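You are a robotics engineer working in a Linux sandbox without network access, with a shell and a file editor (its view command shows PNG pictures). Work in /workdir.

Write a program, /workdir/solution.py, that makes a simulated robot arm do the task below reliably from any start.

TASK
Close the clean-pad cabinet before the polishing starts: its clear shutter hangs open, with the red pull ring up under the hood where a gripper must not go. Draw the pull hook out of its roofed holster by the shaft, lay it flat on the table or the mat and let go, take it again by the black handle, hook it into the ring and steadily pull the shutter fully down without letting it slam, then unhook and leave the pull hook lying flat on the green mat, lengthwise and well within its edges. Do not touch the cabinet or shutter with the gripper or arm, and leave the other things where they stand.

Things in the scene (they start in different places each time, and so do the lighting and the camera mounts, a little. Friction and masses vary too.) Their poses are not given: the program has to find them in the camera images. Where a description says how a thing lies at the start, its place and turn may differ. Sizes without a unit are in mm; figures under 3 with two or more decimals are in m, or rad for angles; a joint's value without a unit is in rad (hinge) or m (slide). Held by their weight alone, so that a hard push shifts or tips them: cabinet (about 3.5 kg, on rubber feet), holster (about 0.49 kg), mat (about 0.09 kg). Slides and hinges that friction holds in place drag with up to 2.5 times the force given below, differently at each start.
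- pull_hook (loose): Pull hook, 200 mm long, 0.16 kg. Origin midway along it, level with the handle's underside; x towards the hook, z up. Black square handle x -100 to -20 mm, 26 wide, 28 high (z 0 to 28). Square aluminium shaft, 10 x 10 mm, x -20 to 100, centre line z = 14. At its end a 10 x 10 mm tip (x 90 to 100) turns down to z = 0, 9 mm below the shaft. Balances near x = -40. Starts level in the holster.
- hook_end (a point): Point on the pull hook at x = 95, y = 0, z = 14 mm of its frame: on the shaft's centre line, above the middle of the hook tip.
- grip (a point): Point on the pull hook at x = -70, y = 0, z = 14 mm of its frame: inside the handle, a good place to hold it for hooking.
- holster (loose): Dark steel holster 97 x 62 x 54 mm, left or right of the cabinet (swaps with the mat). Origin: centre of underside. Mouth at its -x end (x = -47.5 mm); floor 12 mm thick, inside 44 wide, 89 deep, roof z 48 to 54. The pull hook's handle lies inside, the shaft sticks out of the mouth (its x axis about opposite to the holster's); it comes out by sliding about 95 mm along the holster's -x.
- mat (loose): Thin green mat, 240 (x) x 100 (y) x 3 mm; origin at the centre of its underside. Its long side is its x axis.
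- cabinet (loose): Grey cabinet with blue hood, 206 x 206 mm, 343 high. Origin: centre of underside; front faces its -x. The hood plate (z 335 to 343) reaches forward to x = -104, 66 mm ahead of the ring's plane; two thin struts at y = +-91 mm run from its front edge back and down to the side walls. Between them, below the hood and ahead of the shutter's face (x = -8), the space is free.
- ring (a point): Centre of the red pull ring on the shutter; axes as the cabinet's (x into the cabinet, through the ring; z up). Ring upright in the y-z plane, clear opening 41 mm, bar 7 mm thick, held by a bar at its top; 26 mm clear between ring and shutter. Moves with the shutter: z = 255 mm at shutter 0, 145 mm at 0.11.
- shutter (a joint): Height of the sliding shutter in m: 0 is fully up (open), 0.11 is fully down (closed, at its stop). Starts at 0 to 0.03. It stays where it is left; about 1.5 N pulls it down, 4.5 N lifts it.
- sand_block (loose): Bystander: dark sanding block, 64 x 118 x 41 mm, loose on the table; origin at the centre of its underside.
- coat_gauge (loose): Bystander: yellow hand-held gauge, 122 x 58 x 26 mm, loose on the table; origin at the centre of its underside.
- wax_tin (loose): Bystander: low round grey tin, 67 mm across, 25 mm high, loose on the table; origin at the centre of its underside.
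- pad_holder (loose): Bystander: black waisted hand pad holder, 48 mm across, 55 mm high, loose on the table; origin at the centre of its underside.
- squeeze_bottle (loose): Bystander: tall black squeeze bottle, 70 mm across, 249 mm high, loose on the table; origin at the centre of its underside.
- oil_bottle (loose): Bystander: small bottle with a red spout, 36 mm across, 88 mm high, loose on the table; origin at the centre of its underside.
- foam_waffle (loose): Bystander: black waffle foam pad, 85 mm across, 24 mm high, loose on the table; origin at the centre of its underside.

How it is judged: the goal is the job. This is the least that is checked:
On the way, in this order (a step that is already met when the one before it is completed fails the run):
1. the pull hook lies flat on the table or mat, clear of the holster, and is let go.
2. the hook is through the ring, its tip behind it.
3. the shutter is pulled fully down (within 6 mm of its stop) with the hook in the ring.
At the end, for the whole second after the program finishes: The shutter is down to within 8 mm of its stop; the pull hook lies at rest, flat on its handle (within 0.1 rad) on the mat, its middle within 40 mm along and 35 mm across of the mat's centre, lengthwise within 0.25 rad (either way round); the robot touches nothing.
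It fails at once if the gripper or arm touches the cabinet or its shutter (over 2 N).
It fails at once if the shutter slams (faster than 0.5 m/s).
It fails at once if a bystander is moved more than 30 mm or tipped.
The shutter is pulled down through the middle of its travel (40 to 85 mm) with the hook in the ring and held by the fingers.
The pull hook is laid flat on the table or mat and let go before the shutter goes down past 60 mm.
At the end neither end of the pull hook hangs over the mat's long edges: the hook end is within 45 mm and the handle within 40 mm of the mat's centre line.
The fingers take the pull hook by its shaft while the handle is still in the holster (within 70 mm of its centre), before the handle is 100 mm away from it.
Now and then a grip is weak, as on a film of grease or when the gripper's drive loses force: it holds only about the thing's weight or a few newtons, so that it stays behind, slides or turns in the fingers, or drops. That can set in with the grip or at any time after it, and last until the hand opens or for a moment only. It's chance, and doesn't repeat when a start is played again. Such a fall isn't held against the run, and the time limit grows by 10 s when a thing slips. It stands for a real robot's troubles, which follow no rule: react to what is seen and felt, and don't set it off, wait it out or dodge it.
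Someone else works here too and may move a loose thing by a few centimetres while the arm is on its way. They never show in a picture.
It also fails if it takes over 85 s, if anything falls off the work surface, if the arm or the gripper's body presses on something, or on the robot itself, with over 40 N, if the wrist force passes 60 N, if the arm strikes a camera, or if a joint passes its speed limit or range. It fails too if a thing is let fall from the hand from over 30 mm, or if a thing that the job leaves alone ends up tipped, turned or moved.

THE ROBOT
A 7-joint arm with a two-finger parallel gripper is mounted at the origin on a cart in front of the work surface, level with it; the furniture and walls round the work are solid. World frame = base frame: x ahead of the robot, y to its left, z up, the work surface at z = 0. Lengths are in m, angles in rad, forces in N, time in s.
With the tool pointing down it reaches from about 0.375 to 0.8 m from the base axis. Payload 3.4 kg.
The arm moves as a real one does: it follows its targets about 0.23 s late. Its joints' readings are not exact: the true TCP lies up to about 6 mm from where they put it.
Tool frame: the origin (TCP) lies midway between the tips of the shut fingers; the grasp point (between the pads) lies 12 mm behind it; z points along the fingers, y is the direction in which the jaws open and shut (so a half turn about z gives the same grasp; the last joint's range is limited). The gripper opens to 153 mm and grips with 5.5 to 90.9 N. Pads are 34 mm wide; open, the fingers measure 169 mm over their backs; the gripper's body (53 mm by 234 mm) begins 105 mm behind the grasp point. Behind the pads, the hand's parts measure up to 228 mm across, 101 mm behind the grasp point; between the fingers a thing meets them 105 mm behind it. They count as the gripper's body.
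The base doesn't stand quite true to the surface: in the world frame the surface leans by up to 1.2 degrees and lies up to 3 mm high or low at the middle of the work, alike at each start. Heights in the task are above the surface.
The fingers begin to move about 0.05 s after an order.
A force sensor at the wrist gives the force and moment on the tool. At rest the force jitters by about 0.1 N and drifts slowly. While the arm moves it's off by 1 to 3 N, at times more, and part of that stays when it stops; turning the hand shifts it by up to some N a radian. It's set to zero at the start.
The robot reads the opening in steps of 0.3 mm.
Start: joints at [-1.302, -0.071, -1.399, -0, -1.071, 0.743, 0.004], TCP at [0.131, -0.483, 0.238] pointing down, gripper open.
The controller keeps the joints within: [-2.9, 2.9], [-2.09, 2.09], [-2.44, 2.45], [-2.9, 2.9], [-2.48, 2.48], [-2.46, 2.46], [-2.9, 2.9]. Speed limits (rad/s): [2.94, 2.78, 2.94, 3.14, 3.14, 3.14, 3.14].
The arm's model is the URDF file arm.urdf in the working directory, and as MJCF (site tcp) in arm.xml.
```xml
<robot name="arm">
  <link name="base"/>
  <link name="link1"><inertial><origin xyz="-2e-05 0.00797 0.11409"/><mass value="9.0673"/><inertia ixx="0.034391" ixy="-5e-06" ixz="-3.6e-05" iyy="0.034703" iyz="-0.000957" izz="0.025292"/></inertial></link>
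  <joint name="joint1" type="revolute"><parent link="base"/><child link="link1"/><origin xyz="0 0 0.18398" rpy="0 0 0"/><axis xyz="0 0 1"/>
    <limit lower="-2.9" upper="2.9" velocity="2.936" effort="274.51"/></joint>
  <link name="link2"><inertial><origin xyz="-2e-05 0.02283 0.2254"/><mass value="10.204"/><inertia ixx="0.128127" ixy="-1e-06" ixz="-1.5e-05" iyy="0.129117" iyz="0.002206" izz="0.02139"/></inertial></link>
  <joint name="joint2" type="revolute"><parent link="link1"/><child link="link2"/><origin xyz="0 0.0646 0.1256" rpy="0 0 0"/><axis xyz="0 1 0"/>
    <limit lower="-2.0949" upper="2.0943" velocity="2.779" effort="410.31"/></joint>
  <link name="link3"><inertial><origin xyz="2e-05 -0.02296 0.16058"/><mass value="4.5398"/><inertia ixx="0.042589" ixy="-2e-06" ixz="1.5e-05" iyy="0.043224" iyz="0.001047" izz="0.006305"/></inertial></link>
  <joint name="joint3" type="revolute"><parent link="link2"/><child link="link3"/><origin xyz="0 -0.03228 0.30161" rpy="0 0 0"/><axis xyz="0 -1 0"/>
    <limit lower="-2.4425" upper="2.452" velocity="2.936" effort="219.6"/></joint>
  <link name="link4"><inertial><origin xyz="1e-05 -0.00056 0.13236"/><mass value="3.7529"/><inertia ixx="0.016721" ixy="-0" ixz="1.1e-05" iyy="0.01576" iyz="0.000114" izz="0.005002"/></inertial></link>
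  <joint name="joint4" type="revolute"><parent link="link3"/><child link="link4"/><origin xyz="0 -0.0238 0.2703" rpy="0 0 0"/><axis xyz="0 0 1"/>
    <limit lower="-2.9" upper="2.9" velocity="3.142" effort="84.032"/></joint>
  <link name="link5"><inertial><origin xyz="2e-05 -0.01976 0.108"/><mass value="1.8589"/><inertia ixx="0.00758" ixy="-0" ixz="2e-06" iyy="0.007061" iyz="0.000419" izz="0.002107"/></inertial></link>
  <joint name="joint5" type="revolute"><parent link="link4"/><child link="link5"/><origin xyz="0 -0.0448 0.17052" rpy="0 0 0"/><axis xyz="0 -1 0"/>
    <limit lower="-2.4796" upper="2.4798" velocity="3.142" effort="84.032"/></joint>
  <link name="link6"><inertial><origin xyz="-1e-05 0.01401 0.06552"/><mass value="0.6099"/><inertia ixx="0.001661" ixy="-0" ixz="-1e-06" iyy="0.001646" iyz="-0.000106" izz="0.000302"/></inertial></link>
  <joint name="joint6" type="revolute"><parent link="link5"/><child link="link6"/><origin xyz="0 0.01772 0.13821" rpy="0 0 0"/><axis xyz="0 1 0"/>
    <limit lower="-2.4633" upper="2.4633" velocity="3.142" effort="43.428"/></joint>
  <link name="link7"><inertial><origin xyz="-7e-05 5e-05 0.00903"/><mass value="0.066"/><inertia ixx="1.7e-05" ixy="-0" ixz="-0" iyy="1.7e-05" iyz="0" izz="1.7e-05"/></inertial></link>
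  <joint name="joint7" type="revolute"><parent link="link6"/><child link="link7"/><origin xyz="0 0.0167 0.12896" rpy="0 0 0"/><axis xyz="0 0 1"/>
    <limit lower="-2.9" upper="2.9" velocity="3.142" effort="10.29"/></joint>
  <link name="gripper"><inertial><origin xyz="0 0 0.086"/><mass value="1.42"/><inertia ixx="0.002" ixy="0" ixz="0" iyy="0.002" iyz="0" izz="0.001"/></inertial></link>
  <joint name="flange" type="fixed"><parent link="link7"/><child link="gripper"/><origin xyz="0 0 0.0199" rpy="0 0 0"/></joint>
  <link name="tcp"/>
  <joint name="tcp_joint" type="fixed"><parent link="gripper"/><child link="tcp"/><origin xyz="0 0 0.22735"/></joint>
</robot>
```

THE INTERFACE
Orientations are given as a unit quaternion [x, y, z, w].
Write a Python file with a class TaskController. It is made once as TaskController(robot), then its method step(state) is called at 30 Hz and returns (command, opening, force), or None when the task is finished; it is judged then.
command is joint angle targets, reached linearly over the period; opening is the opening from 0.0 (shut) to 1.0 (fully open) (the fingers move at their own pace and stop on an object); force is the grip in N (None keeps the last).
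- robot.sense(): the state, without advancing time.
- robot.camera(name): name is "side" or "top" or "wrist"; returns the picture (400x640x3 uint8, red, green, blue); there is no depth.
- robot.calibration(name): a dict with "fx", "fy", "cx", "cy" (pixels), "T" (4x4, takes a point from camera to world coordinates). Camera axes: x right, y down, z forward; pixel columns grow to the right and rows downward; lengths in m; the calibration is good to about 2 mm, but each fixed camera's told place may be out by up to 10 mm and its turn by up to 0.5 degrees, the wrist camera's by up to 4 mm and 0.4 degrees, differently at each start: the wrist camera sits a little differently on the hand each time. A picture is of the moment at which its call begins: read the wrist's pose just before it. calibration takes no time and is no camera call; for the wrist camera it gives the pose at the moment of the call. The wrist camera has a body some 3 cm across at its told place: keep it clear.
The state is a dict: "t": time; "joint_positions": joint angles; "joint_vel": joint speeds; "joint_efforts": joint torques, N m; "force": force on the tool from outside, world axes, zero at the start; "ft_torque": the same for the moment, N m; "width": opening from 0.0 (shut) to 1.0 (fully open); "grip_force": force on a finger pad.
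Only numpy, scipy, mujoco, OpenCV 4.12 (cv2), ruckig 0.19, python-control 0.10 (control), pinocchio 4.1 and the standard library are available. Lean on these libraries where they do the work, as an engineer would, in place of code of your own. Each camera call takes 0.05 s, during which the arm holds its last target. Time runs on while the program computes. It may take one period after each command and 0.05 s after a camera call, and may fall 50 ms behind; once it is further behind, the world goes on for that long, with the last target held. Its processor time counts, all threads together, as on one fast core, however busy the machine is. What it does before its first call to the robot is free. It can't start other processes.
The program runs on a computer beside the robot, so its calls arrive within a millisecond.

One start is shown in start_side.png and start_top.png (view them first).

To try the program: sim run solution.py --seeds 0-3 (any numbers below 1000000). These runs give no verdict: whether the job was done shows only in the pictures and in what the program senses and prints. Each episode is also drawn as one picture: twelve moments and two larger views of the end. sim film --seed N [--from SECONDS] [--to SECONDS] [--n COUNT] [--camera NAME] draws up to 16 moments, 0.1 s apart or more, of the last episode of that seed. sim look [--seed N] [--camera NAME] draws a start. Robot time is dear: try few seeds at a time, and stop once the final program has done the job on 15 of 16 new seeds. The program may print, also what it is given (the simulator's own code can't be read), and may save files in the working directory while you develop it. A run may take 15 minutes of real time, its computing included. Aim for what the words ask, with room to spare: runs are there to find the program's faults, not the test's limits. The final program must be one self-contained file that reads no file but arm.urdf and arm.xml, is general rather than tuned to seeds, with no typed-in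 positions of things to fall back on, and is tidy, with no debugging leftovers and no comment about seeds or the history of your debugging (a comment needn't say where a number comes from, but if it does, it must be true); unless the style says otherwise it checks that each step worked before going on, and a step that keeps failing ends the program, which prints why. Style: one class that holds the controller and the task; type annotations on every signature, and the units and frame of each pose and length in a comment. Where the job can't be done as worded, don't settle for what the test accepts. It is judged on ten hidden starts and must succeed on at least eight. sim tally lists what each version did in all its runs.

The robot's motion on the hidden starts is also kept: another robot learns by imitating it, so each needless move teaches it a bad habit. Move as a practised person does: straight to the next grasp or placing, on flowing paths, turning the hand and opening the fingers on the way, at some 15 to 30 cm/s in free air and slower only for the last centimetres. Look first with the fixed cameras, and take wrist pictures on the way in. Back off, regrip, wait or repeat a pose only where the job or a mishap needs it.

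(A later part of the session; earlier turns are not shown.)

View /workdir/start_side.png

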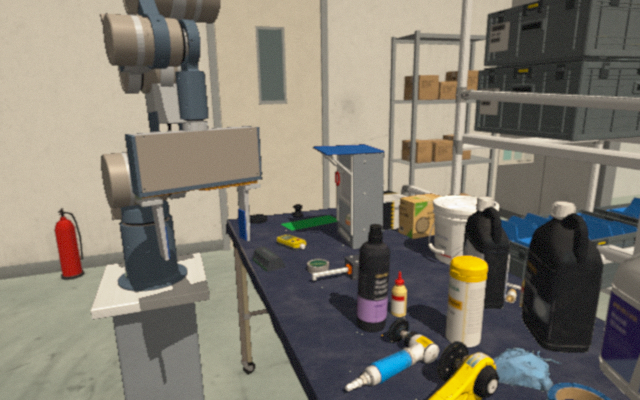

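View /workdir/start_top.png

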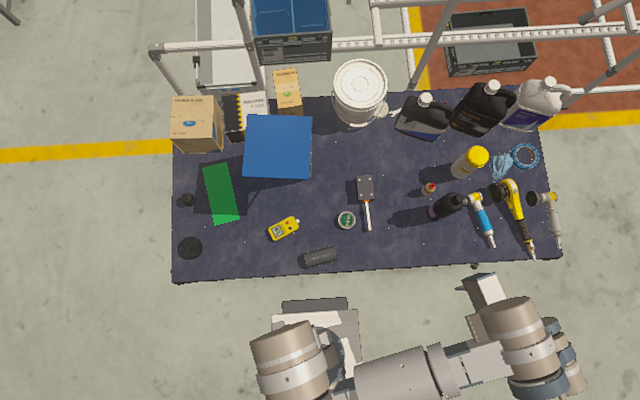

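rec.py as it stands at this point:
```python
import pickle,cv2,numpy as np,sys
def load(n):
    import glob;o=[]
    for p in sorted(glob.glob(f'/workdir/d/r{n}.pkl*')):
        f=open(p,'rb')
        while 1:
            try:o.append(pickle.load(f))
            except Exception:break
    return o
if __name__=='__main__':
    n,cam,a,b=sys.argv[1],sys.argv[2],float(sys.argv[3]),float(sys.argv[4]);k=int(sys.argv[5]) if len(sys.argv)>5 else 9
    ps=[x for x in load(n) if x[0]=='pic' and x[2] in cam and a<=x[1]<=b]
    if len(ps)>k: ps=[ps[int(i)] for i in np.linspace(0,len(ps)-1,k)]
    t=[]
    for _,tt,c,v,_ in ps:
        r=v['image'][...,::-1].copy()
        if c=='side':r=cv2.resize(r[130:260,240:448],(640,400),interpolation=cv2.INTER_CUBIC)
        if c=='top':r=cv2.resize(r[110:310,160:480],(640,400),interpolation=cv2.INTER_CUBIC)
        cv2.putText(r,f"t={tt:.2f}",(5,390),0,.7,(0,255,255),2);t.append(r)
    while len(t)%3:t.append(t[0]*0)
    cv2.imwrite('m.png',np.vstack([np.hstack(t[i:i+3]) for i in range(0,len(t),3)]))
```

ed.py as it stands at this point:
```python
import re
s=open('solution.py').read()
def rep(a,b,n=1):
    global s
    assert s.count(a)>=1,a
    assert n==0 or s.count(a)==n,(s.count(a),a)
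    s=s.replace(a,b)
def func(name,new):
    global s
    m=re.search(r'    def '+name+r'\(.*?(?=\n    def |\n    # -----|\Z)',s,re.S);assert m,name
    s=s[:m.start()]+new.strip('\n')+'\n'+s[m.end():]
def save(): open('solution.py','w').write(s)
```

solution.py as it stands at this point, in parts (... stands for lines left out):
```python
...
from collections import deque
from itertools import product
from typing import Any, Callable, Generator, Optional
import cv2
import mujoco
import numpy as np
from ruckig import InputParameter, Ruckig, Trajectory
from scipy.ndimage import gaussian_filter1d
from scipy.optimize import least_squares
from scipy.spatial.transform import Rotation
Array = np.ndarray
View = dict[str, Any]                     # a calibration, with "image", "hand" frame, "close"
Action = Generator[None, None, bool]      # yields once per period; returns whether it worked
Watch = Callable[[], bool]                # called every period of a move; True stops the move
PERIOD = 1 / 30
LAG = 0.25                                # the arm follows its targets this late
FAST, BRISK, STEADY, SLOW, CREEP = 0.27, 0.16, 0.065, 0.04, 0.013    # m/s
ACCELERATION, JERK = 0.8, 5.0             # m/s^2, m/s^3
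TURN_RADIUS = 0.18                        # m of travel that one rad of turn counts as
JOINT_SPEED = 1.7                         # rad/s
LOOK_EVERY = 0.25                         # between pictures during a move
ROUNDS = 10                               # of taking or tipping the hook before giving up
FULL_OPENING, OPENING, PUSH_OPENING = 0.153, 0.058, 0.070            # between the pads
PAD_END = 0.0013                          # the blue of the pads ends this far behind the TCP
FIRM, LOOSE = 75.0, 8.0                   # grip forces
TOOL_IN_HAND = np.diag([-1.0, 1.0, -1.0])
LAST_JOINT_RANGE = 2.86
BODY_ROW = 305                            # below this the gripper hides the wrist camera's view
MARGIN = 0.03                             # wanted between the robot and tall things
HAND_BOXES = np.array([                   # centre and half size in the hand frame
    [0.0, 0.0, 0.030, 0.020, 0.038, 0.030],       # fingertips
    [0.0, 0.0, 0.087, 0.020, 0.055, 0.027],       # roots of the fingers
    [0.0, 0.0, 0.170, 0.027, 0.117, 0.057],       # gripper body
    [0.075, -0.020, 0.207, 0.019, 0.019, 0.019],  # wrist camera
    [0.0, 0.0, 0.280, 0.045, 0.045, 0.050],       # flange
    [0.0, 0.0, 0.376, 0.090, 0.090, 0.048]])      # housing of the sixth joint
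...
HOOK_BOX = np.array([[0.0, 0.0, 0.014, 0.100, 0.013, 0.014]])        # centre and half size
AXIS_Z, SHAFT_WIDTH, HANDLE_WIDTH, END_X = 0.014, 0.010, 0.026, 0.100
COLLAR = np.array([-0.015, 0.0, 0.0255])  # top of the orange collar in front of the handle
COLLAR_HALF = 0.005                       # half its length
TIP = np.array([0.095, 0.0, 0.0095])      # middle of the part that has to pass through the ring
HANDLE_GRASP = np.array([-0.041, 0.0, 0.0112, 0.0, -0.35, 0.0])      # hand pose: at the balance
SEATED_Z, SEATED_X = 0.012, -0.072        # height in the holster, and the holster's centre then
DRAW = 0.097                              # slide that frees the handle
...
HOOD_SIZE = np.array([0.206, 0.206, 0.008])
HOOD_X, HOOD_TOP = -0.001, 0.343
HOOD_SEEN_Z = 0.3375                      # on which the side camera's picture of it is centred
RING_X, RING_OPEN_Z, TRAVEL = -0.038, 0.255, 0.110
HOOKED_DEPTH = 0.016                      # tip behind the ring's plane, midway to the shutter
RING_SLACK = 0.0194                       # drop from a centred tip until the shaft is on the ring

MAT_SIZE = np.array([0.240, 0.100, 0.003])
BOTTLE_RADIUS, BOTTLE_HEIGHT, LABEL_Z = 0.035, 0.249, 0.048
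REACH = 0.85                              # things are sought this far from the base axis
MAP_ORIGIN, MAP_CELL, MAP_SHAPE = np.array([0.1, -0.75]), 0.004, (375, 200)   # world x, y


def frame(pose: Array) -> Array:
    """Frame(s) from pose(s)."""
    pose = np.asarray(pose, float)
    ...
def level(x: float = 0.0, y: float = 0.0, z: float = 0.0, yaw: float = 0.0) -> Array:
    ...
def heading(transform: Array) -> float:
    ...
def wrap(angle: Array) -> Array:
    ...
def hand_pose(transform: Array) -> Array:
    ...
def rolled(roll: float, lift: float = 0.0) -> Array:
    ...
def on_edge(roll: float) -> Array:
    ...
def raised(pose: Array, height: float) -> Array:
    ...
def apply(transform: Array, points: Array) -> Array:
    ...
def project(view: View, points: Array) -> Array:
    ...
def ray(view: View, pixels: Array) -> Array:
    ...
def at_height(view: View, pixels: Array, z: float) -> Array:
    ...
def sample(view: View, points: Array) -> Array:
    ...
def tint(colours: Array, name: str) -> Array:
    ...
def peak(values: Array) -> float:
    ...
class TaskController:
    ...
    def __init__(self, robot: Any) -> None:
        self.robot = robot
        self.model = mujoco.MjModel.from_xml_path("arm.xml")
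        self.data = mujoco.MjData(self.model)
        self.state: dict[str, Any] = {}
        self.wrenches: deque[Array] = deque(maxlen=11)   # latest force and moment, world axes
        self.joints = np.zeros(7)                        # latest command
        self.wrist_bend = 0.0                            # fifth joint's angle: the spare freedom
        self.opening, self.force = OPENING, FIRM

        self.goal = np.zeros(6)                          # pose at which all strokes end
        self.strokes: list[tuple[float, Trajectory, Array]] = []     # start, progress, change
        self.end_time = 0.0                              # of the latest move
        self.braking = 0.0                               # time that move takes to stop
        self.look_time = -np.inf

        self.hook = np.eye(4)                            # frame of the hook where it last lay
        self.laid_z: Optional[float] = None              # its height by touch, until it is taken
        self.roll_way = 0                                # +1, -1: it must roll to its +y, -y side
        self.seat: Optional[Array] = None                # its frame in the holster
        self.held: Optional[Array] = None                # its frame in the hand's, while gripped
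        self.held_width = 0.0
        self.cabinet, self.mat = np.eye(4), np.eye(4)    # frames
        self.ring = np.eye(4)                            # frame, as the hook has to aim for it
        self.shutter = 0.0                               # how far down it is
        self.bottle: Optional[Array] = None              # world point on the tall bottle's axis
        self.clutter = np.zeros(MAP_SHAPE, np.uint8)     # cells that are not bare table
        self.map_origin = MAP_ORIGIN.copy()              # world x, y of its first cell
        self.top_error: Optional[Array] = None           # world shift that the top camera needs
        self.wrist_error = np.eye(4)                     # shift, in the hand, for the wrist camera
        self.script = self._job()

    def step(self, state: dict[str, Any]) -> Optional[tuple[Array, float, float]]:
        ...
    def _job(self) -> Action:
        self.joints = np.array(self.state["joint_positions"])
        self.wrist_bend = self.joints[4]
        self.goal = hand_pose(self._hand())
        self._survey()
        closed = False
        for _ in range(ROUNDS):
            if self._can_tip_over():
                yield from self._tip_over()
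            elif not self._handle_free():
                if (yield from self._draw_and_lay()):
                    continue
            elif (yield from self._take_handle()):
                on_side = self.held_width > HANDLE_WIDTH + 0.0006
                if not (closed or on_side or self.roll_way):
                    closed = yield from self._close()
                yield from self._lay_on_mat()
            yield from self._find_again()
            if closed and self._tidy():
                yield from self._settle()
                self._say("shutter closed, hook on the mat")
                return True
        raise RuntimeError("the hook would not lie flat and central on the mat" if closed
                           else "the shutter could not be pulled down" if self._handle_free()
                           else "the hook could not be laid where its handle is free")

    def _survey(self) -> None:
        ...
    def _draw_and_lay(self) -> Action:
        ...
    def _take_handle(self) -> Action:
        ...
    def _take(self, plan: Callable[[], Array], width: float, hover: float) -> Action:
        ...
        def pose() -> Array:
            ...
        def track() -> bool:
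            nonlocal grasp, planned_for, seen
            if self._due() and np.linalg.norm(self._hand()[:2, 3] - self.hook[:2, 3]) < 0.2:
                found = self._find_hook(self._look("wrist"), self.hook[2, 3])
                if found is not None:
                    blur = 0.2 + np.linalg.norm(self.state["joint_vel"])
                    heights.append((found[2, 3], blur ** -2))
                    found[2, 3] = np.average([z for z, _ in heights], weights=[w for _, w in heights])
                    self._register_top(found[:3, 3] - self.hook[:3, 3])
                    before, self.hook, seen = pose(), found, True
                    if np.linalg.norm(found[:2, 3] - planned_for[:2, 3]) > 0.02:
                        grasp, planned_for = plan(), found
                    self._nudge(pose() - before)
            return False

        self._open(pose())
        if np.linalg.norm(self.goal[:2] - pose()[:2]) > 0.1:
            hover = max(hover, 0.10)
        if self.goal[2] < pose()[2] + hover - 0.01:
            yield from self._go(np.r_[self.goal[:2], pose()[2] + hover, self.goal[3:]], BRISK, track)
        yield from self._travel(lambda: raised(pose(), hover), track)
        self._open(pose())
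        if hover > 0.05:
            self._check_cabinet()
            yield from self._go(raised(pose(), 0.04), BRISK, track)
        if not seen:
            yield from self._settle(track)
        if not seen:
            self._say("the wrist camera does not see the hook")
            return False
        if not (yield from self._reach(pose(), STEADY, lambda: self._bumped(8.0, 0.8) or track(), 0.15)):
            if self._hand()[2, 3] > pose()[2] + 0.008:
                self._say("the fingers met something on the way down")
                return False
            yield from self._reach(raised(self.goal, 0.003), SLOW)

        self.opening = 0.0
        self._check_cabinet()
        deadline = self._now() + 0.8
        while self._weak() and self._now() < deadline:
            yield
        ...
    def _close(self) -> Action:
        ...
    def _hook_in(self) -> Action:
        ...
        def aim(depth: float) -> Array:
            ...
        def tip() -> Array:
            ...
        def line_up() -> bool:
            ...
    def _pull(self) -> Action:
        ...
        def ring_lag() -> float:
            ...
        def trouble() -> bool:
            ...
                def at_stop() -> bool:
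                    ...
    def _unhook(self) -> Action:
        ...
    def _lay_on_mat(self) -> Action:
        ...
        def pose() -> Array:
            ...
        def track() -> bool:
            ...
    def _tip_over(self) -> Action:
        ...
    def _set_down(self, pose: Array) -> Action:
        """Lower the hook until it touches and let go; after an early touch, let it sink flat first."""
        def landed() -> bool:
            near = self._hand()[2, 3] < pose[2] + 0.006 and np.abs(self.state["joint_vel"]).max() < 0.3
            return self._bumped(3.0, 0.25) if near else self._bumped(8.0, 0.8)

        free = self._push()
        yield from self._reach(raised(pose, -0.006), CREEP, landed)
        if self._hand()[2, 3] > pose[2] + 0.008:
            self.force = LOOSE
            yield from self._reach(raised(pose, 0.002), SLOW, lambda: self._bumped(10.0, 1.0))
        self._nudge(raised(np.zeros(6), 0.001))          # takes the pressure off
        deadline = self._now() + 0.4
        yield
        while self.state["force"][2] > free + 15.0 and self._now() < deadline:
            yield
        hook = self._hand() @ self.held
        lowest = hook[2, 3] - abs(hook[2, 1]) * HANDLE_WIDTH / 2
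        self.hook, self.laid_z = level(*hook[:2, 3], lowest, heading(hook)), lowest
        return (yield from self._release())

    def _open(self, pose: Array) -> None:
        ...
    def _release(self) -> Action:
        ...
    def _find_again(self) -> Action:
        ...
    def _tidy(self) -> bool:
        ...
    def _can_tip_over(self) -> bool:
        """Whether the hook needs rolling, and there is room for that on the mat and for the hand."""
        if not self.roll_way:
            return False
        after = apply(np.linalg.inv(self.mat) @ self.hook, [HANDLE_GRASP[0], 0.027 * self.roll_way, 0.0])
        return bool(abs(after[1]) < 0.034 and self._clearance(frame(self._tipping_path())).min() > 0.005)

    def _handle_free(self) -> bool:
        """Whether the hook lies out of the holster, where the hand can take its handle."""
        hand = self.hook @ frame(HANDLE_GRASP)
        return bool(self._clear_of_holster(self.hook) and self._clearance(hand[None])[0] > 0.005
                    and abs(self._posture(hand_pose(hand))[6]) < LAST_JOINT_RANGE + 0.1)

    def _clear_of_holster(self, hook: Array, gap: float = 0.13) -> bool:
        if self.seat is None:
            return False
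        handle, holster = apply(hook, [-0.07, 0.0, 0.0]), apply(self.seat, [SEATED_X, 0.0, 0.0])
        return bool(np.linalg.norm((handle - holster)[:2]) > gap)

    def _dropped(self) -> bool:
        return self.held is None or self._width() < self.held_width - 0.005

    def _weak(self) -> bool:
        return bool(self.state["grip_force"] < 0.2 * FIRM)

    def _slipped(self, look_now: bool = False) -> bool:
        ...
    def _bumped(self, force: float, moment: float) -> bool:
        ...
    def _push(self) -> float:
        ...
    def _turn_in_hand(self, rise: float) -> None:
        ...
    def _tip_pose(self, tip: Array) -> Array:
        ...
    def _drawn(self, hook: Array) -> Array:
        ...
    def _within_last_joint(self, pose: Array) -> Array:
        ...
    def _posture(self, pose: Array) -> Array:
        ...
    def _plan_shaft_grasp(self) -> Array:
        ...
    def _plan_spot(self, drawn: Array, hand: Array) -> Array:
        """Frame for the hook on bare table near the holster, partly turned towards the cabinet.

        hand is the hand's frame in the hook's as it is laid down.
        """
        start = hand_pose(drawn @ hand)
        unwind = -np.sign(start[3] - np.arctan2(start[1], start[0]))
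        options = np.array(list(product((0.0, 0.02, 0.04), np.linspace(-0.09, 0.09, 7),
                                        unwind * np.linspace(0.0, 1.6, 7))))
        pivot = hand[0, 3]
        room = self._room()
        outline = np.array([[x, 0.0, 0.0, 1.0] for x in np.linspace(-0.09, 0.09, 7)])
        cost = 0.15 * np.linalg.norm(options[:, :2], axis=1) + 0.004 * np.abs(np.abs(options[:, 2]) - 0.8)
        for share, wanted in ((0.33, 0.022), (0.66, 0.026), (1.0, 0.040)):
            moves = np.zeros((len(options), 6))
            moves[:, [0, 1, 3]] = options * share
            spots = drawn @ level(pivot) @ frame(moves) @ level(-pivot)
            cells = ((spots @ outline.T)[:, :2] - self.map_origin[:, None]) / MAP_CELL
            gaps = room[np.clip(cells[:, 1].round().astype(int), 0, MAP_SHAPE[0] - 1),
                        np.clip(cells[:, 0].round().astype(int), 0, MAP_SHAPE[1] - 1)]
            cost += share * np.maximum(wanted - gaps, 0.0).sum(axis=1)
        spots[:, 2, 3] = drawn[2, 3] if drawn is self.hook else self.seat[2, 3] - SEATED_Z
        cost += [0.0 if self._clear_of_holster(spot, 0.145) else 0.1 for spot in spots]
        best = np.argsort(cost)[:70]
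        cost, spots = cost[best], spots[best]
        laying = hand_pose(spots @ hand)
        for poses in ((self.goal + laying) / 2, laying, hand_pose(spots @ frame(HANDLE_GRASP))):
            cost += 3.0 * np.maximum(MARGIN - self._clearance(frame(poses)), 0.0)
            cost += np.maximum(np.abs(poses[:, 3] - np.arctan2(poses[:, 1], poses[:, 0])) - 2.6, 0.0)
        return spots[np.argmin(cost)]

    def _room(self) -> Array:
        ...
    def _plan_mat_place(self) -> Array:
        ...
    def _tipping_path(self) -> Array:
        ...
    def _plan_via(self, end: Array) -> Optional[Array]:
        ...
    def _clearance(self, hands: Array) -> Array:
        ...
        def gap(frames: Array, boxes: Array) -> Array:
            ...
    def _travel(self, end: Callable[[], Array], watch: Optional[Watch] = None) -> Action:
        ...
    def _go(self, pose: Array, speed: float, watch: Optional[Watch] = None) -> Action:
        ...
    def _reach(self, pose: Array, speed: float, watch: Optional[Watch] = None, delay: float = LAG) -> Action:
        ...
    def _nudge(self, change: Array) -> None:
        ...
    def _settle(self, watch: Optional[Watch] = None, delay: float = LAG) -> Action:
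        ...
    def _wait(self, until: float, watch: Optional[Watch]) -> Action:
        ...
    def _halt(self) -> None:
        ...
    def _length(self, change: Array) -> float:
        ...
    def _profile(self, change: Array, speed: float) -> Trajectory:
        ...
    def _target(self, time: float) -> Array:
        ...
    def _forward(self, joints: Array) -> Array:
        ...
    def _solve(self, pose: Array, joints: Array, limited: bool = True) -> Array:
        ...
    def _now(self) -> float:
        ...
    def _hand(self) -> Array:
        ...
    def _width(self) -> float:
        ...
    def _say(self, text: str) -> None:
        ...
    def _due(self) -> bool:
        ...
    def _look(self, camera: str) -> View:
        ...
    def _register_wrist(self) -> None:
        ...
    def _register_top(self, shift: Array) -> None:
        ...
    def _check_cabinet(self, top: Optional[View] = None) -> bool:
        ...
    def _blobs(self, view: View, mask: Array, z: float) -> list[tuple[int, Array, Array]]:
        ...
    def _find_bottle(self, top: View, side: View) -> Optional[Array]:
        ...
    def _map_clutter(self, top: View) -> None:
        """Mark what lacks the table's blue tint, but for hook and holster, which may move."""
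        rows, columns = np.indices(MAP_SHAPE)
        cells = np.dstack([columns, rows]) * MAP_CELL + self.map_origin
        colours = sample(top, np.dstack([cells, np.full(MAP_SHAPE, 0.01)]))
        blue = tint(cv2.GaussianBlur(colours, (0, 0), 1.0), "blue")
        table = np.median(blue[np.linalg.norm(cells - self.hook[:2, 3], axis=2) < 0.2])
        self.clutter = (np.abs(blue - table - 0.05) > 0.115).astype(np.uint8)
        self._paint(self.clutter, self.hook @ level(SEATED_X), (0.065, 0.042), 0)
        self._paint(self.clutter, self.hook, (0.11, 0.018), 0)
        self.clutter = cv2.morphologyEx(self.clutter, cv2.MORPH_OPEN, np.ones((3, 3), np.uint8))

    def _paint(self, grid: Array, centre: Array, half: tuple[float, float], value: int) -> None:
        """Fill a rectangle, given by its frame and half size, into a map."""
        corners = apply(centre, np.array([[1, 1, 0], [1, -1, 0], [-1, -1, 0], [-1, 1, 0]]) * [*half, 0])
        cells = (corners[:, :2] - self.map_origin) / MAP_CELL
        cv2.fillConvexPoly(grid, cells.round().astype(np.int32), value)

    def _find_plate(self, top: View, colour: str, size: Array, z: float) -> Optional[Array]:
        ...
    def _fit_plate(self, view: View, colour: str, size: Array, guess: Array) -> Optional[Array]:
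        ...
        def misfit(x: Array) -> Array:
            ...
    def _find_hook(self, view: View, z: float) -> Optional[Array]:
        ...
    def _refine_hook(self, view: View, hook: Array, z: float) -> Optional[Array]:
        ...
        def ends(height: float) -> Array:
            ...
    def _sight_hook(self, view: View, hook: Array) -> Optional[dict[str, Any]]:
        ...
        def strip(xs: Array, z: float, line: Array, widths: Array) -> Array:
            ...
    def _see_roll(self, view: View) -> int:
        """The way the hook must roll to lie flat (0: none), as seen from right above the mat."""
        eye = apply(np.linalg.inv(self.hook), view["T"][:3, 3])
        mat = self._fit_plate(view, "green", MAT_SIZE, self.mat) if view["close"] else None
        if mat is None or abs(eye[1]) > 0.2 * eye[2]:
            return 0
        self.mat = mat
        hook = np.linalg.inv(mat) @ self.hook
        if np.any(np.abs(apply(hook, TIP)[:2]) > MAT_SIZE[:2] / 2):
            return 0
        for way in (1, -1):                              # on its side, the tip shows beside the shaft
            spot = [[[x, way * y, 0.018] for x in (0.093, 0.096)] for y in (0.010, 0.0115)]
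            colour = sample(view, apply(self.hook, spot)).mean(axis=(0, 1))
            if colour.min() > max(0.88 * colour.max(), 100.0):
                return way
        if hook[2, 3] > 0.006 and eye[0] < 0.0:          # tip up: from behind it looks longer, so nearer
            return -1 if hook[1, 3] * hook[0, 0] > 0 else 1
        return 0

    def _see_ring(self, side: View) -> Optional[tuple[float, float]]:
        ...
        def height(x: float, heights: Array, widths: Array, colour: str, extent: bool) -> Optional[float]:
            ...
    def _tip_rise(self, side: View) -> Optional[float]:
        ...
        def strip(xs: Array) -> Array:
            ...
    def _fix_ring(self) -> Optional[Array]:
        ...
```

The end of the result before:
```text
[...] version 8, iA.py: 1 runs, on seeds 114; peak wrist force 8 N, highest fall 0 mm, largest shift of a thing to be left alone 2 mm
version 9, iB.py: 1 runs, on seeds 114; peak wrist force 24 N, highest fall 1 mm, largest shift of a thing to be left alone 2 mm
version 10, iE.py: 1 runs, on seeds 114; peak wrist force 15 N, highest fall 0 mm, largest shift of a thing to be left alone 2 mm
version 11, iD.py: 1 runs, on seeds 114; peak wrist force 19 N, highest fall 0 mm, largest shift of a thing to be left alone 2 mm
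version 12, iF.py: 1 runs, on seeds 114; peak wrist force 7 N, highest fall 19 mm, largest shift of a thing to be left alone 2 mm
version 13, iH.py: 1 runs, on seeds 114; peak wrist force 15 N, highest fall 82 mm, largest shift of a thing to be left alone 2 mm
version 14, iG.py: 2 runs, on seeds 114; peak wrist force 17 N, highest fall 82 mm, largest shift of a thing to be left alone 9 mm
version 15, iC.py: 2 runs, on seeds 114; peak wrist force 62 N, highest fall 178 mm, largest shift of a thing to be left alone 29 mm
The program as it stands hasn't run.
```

```bash
cd /workdir && ls -t *.png | head -5; python3 rec.py 21768207 wrist 12.5 14.7 6; ls -t /workdir/*.png | head -2
```

View /workdir/m.png

```text
m.png
b.png
m_top.png
m_w.png
m_side.png
/workdir/m.png
/workdir/b.png
```

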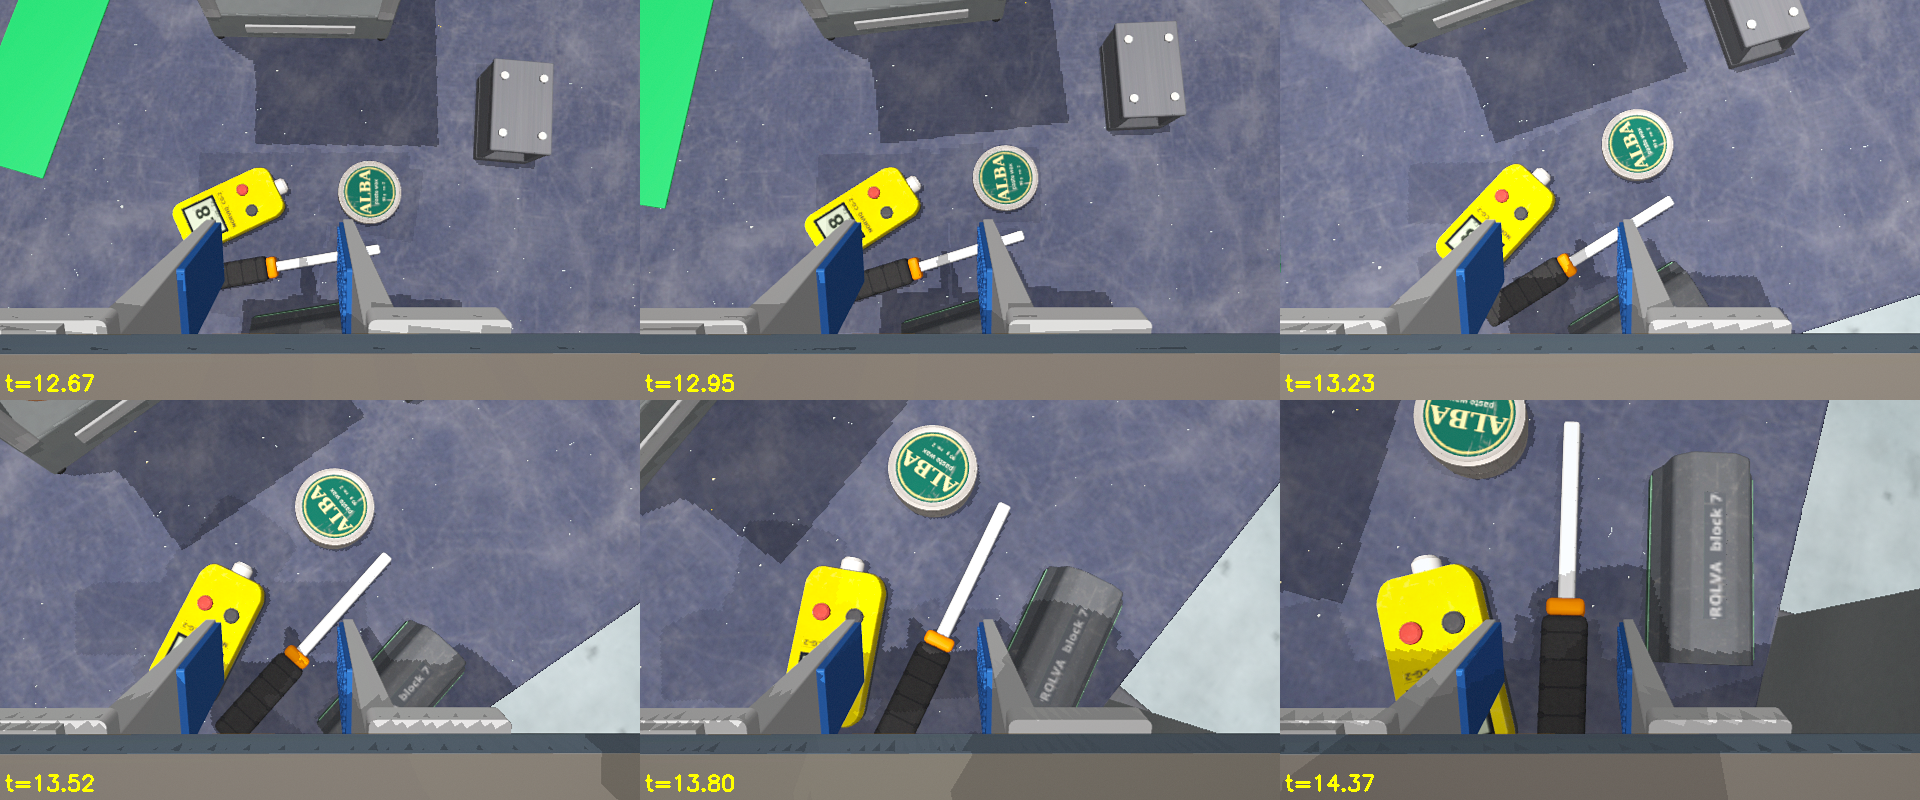

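```bash
cd /workdir && cp solution.py bak12.py && cat > e12.py <<'EOF'
from ed import *
rep('''        self.seat: Optional[Array] = None ''','''        self.hemmed_in = False                           # a finger found no room beside its handle
        self.seat: Optional[Array] = None ''')
rep('''        if not (yield from self._reach(pose(), STEADY, lambda: self._bumped(8.0, 0.8) or track(), 0.15)):
            if self._hand()[2, 3] > pose()[2] + 0.008:
                self._say("the fingers met something on the way down")
                return False
''','''        speed = STEADY
        if self._cramped(pose()):
            self._say("there is little room for the fingers")
            self.opening, speed = width + 0.016, CREEP
            yield from self._settle(track, 0.0)
        if not (yield from self._reach(pose(), speed, lambda: self._bumped(8.0, 0.8) or track(), 0.15)):
            if self._hand()[2, 3] > pose()[2] + 0.008:
                self._say("the fingers met something on the way down")
                self.hemmed_in = width == HANDLE_WIDTH
                return False
''')
rep('''        self.hook, self.laid_z = level(*hook[:2, 3], lowest, heading(hook)), lowest
''','''        self.hook = level(*hook[:2, 3], lowest, heading(hook))
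        self.laid_z, self.hemmed_in = lowest, False
''')
func('_handle_free','''
    def _handle_free(self) -> bool:
        """Whether the hook lies out of the holster, where the hand can take its handle."""
        hand = self.hook @ frame(HANDLE_GRASP)
        return bool(self._clear_of_holster(self.hook) and not self.hemmed_in
                    and self._clearance(hand[None])[0] > 0.005
                    and abs(self._posture(hand_pose(hand))[6]) < LAST_JOINT_RANGE + 0.1)

    def _cramped(self, pose: Array) -> bool:
        """Whether a finger of the open hand might come down on something at that pose."""
        fingers = np.array(list(product((-0.017, 0.0, 0.017), (-0.004, 0.004), (0.0,))))
        fingers[:, 1] += np.sign(fingers[:, 1]) * self.opening / 2
        return bool(self._room(apply(frame(pose), fingers), self.clutter).min() < 0.006)
''')
rep('''        room = self._room()
        outline = np.array([[x, 0.0, 0.0, 1.0] for x in np.linspace(-0.09, 0.09, 7)])
''','''        taken = self.clutter.copy()
        self._paint(taken, self.seat @ level(SEATED_X), HOLSTER_SIZE / 2, 1)
        self._paint(taken, self.mat, MAT_SIZE[:2] / 2, 1)
        outline = np.array([[x, 0.0, 0.0, 1.0] for x in np.linspace(-0.09, 0.09, 7)])
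''')
rep('''            cells = ((spots @ outline.T)[:, :2] - self.map_origin[:, None]) / MAP_CELL
            gaps = room[np.clip(cells[:, 1].round().astype(int), 0, MAP_SHAPE[0] - 1),
                        np.clip(cells[:, 0].round().astype(int), 0, MAP_SHAPE[1] - 1)]
''','''            gaps = self._room(outline @ spots.transpose(0, 2, 1), taken)
''')
func('_room','''
    def _room(self, points: Array, taken: Array) -> Array:
        """Distance on the table from world points to the nearest taken cell of a map."""
        distances = cv2.distanceTransform(1 - taken, cv2.DIST_L2, 3) * MAP_CELL
        cells = ((points[..., :2] - self.map_origin) / MAP_CELL).round().astype(int)
        cells = np.clip(cells, 0, np.array(MAP_SHAPE[::-1]) - 1)
        return distances[cells[..., 1], cells[..., 0]]
''')
rep('''"""Mark what lacks the table's blue tint, but for hook and holster, which may move."""''','''"""Mark what lacks the table's blue tint, but for hook, holster and mat."""''')
rep('''        self._paint(self.clutter, self.hook @ level(SEATED_X), (0.065, 0.042), 0)
        self._paint(self.clutter, self.hook, (0.11, 0.018), 0)
''','''        self._paint(self.clutter, self.hook @ level(SEATED_X), HOLSTER_SIZE / 2 + [0.016, 0.011], 0)
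        self._paint(self.clutter, self.hook, HOOK_BOX[0, 3:5] + [0.010, 0.005], 0)
        self._paint(self.clutter, self.mat, MAT_SIZE[:2] / 2 + 0.006, 0)
''')
rep("half: tuple[float, float], value","half: Array, value")
rep("MAT_SIZE = np.array([0.240, 0.100, 0.003])\n","MAT_SIZE = np.array([0.240, 0.100, 0.003])\nHOLSTER_SIZE = np.array([0.097, 0.062])\n")
rep("if hook[2, 3] > 0.006 and eye[0]","if hook[2, 3] > 0.007 and eye[0]")
save()
EOF
python3 e12.py; cat off.py; cat rl.py
```

```text
import pickle,time,numpy as np,cv2,glob
import solution as S
from solution import *
np.set_printoptions(precision=4,suppress=True,linewidth=200)
class Fake:
    def __init__(s,d): s.d=d
    def sense(s): return s.d['st']
    def calibration(s,c): return s.d[c+'_cal']
    def camera(s,c): return s.d[c]
def ctl(i):
    d=pickle.load(open(f'd/s{i}.pkl','rb'));c=TaskController(Fake(d));c.state=d['st'];c.wrist_bend=-1.07;c.goal=hand_pose(c._hand());return c
def P(T): return np.r_[T[:3,3]*1000,np.degrees(heading(T))].round(1)
if __name__=='__main__':
  ims=[]
  for i in range(36):
    c=ctl(i);t=time.process_time()
    try: c._survey()
    except RuntimeError as e: print(i,e);continue
    t1=time.process_time();g=c._plan_shaft_grasp();t2=time.process_time()
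    gp=hand_pose(c.hook@g);via=c._plan_via(raised(gp,.1));t3=time.process_time()
    cl=c._clearance(np.array([c.hook@g,c._drawn(c.hook)@g])).min()
    c.seat=c.hook;c.held=np.linalg.inv(g);t4=time.process_time();sp=c._plan_spot(c._drawn(c.hook),on_edge(hand_pose(c.held)[5])@g);t5=time.process_time()
    c.held=np.linalg.inv(frame(HANDLE_GRASP));pl=c._plan_mat_place();cm=c._clearance(np.array([c.mat@pl@frame(HANDLE_GRASP),sp@frame(HANDLE_GRASP)]))
    print(i,'hook',P(c.hook),'cab',P(c.cabinet),'sh',round(c.shutter*1e3,1),'bot',(c.bottle[:2]*1e3).round(),'g',g[0,3],hand_pose(g)[4:].round(2),'q7',c._posture(gp).round(2),c._posture(hand_pose(c._drawn(c.hook)@g)).round(2),'cl',round(cl*1e3),(cm*1e3).round(),pl[:2,3]*1e3,round(pl[2,1],2),via is not None,'ms',(np.array([t1-t,t2-t1,t3-t2,t5-t4])*1e3).round())
    im=cv2.cvtColor((c._room()==0).astype('u1')*120,cv2.COLOR_GRAY2BGR);c._paint(im,c.hook,(.1,.005),(0,255,0));c._paint(im,sp,(.1,.005),(0,0,255));c._paint(im,sp@level(-.06),(.04,.013),(0,0,255))
    cv2.circle(im,tuple(((c.bottle[:2]-MAP_ORIGIN)/MAP_CELL).astype(int).tolist()),9,(255,0,255))
    im=im.transpose(1,0,2)[::-1,::-1].copy();cv2.putText(im,str(i),(5,190),0,.6,(0,255,255),2);ims.append(im)
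  while len(ims)%5:ims.append(im*0)
  cv2.imwrite('m.png',np.vstack([np.hstack(ims[i:i+5]) for i in range(0,len(ims),5)]))
from off import *
from rec import load
import glob,re
c=ctl(0)
for f in sorted(glob.glob('d/r*.pkl')):
    n=re.findall(r'r(\d+)',f)[0];L=[x for x in load(n) if x[0]=='pic' and x[2]=='wrist']
    if not L: continue
    x=L[-1];v=dict(x[3]);v['image']=v['image'].astype('f4');v['close']=True;c.mat=x[4]['mat'];h=c._find_hook(v,x[4]['hook'][2,3])
    if h is None: print(n,None);continue
    c.hook=h;w=c._see_roll(v);print(n,w,P(np.linalg.inv(c.mat)@h))
```

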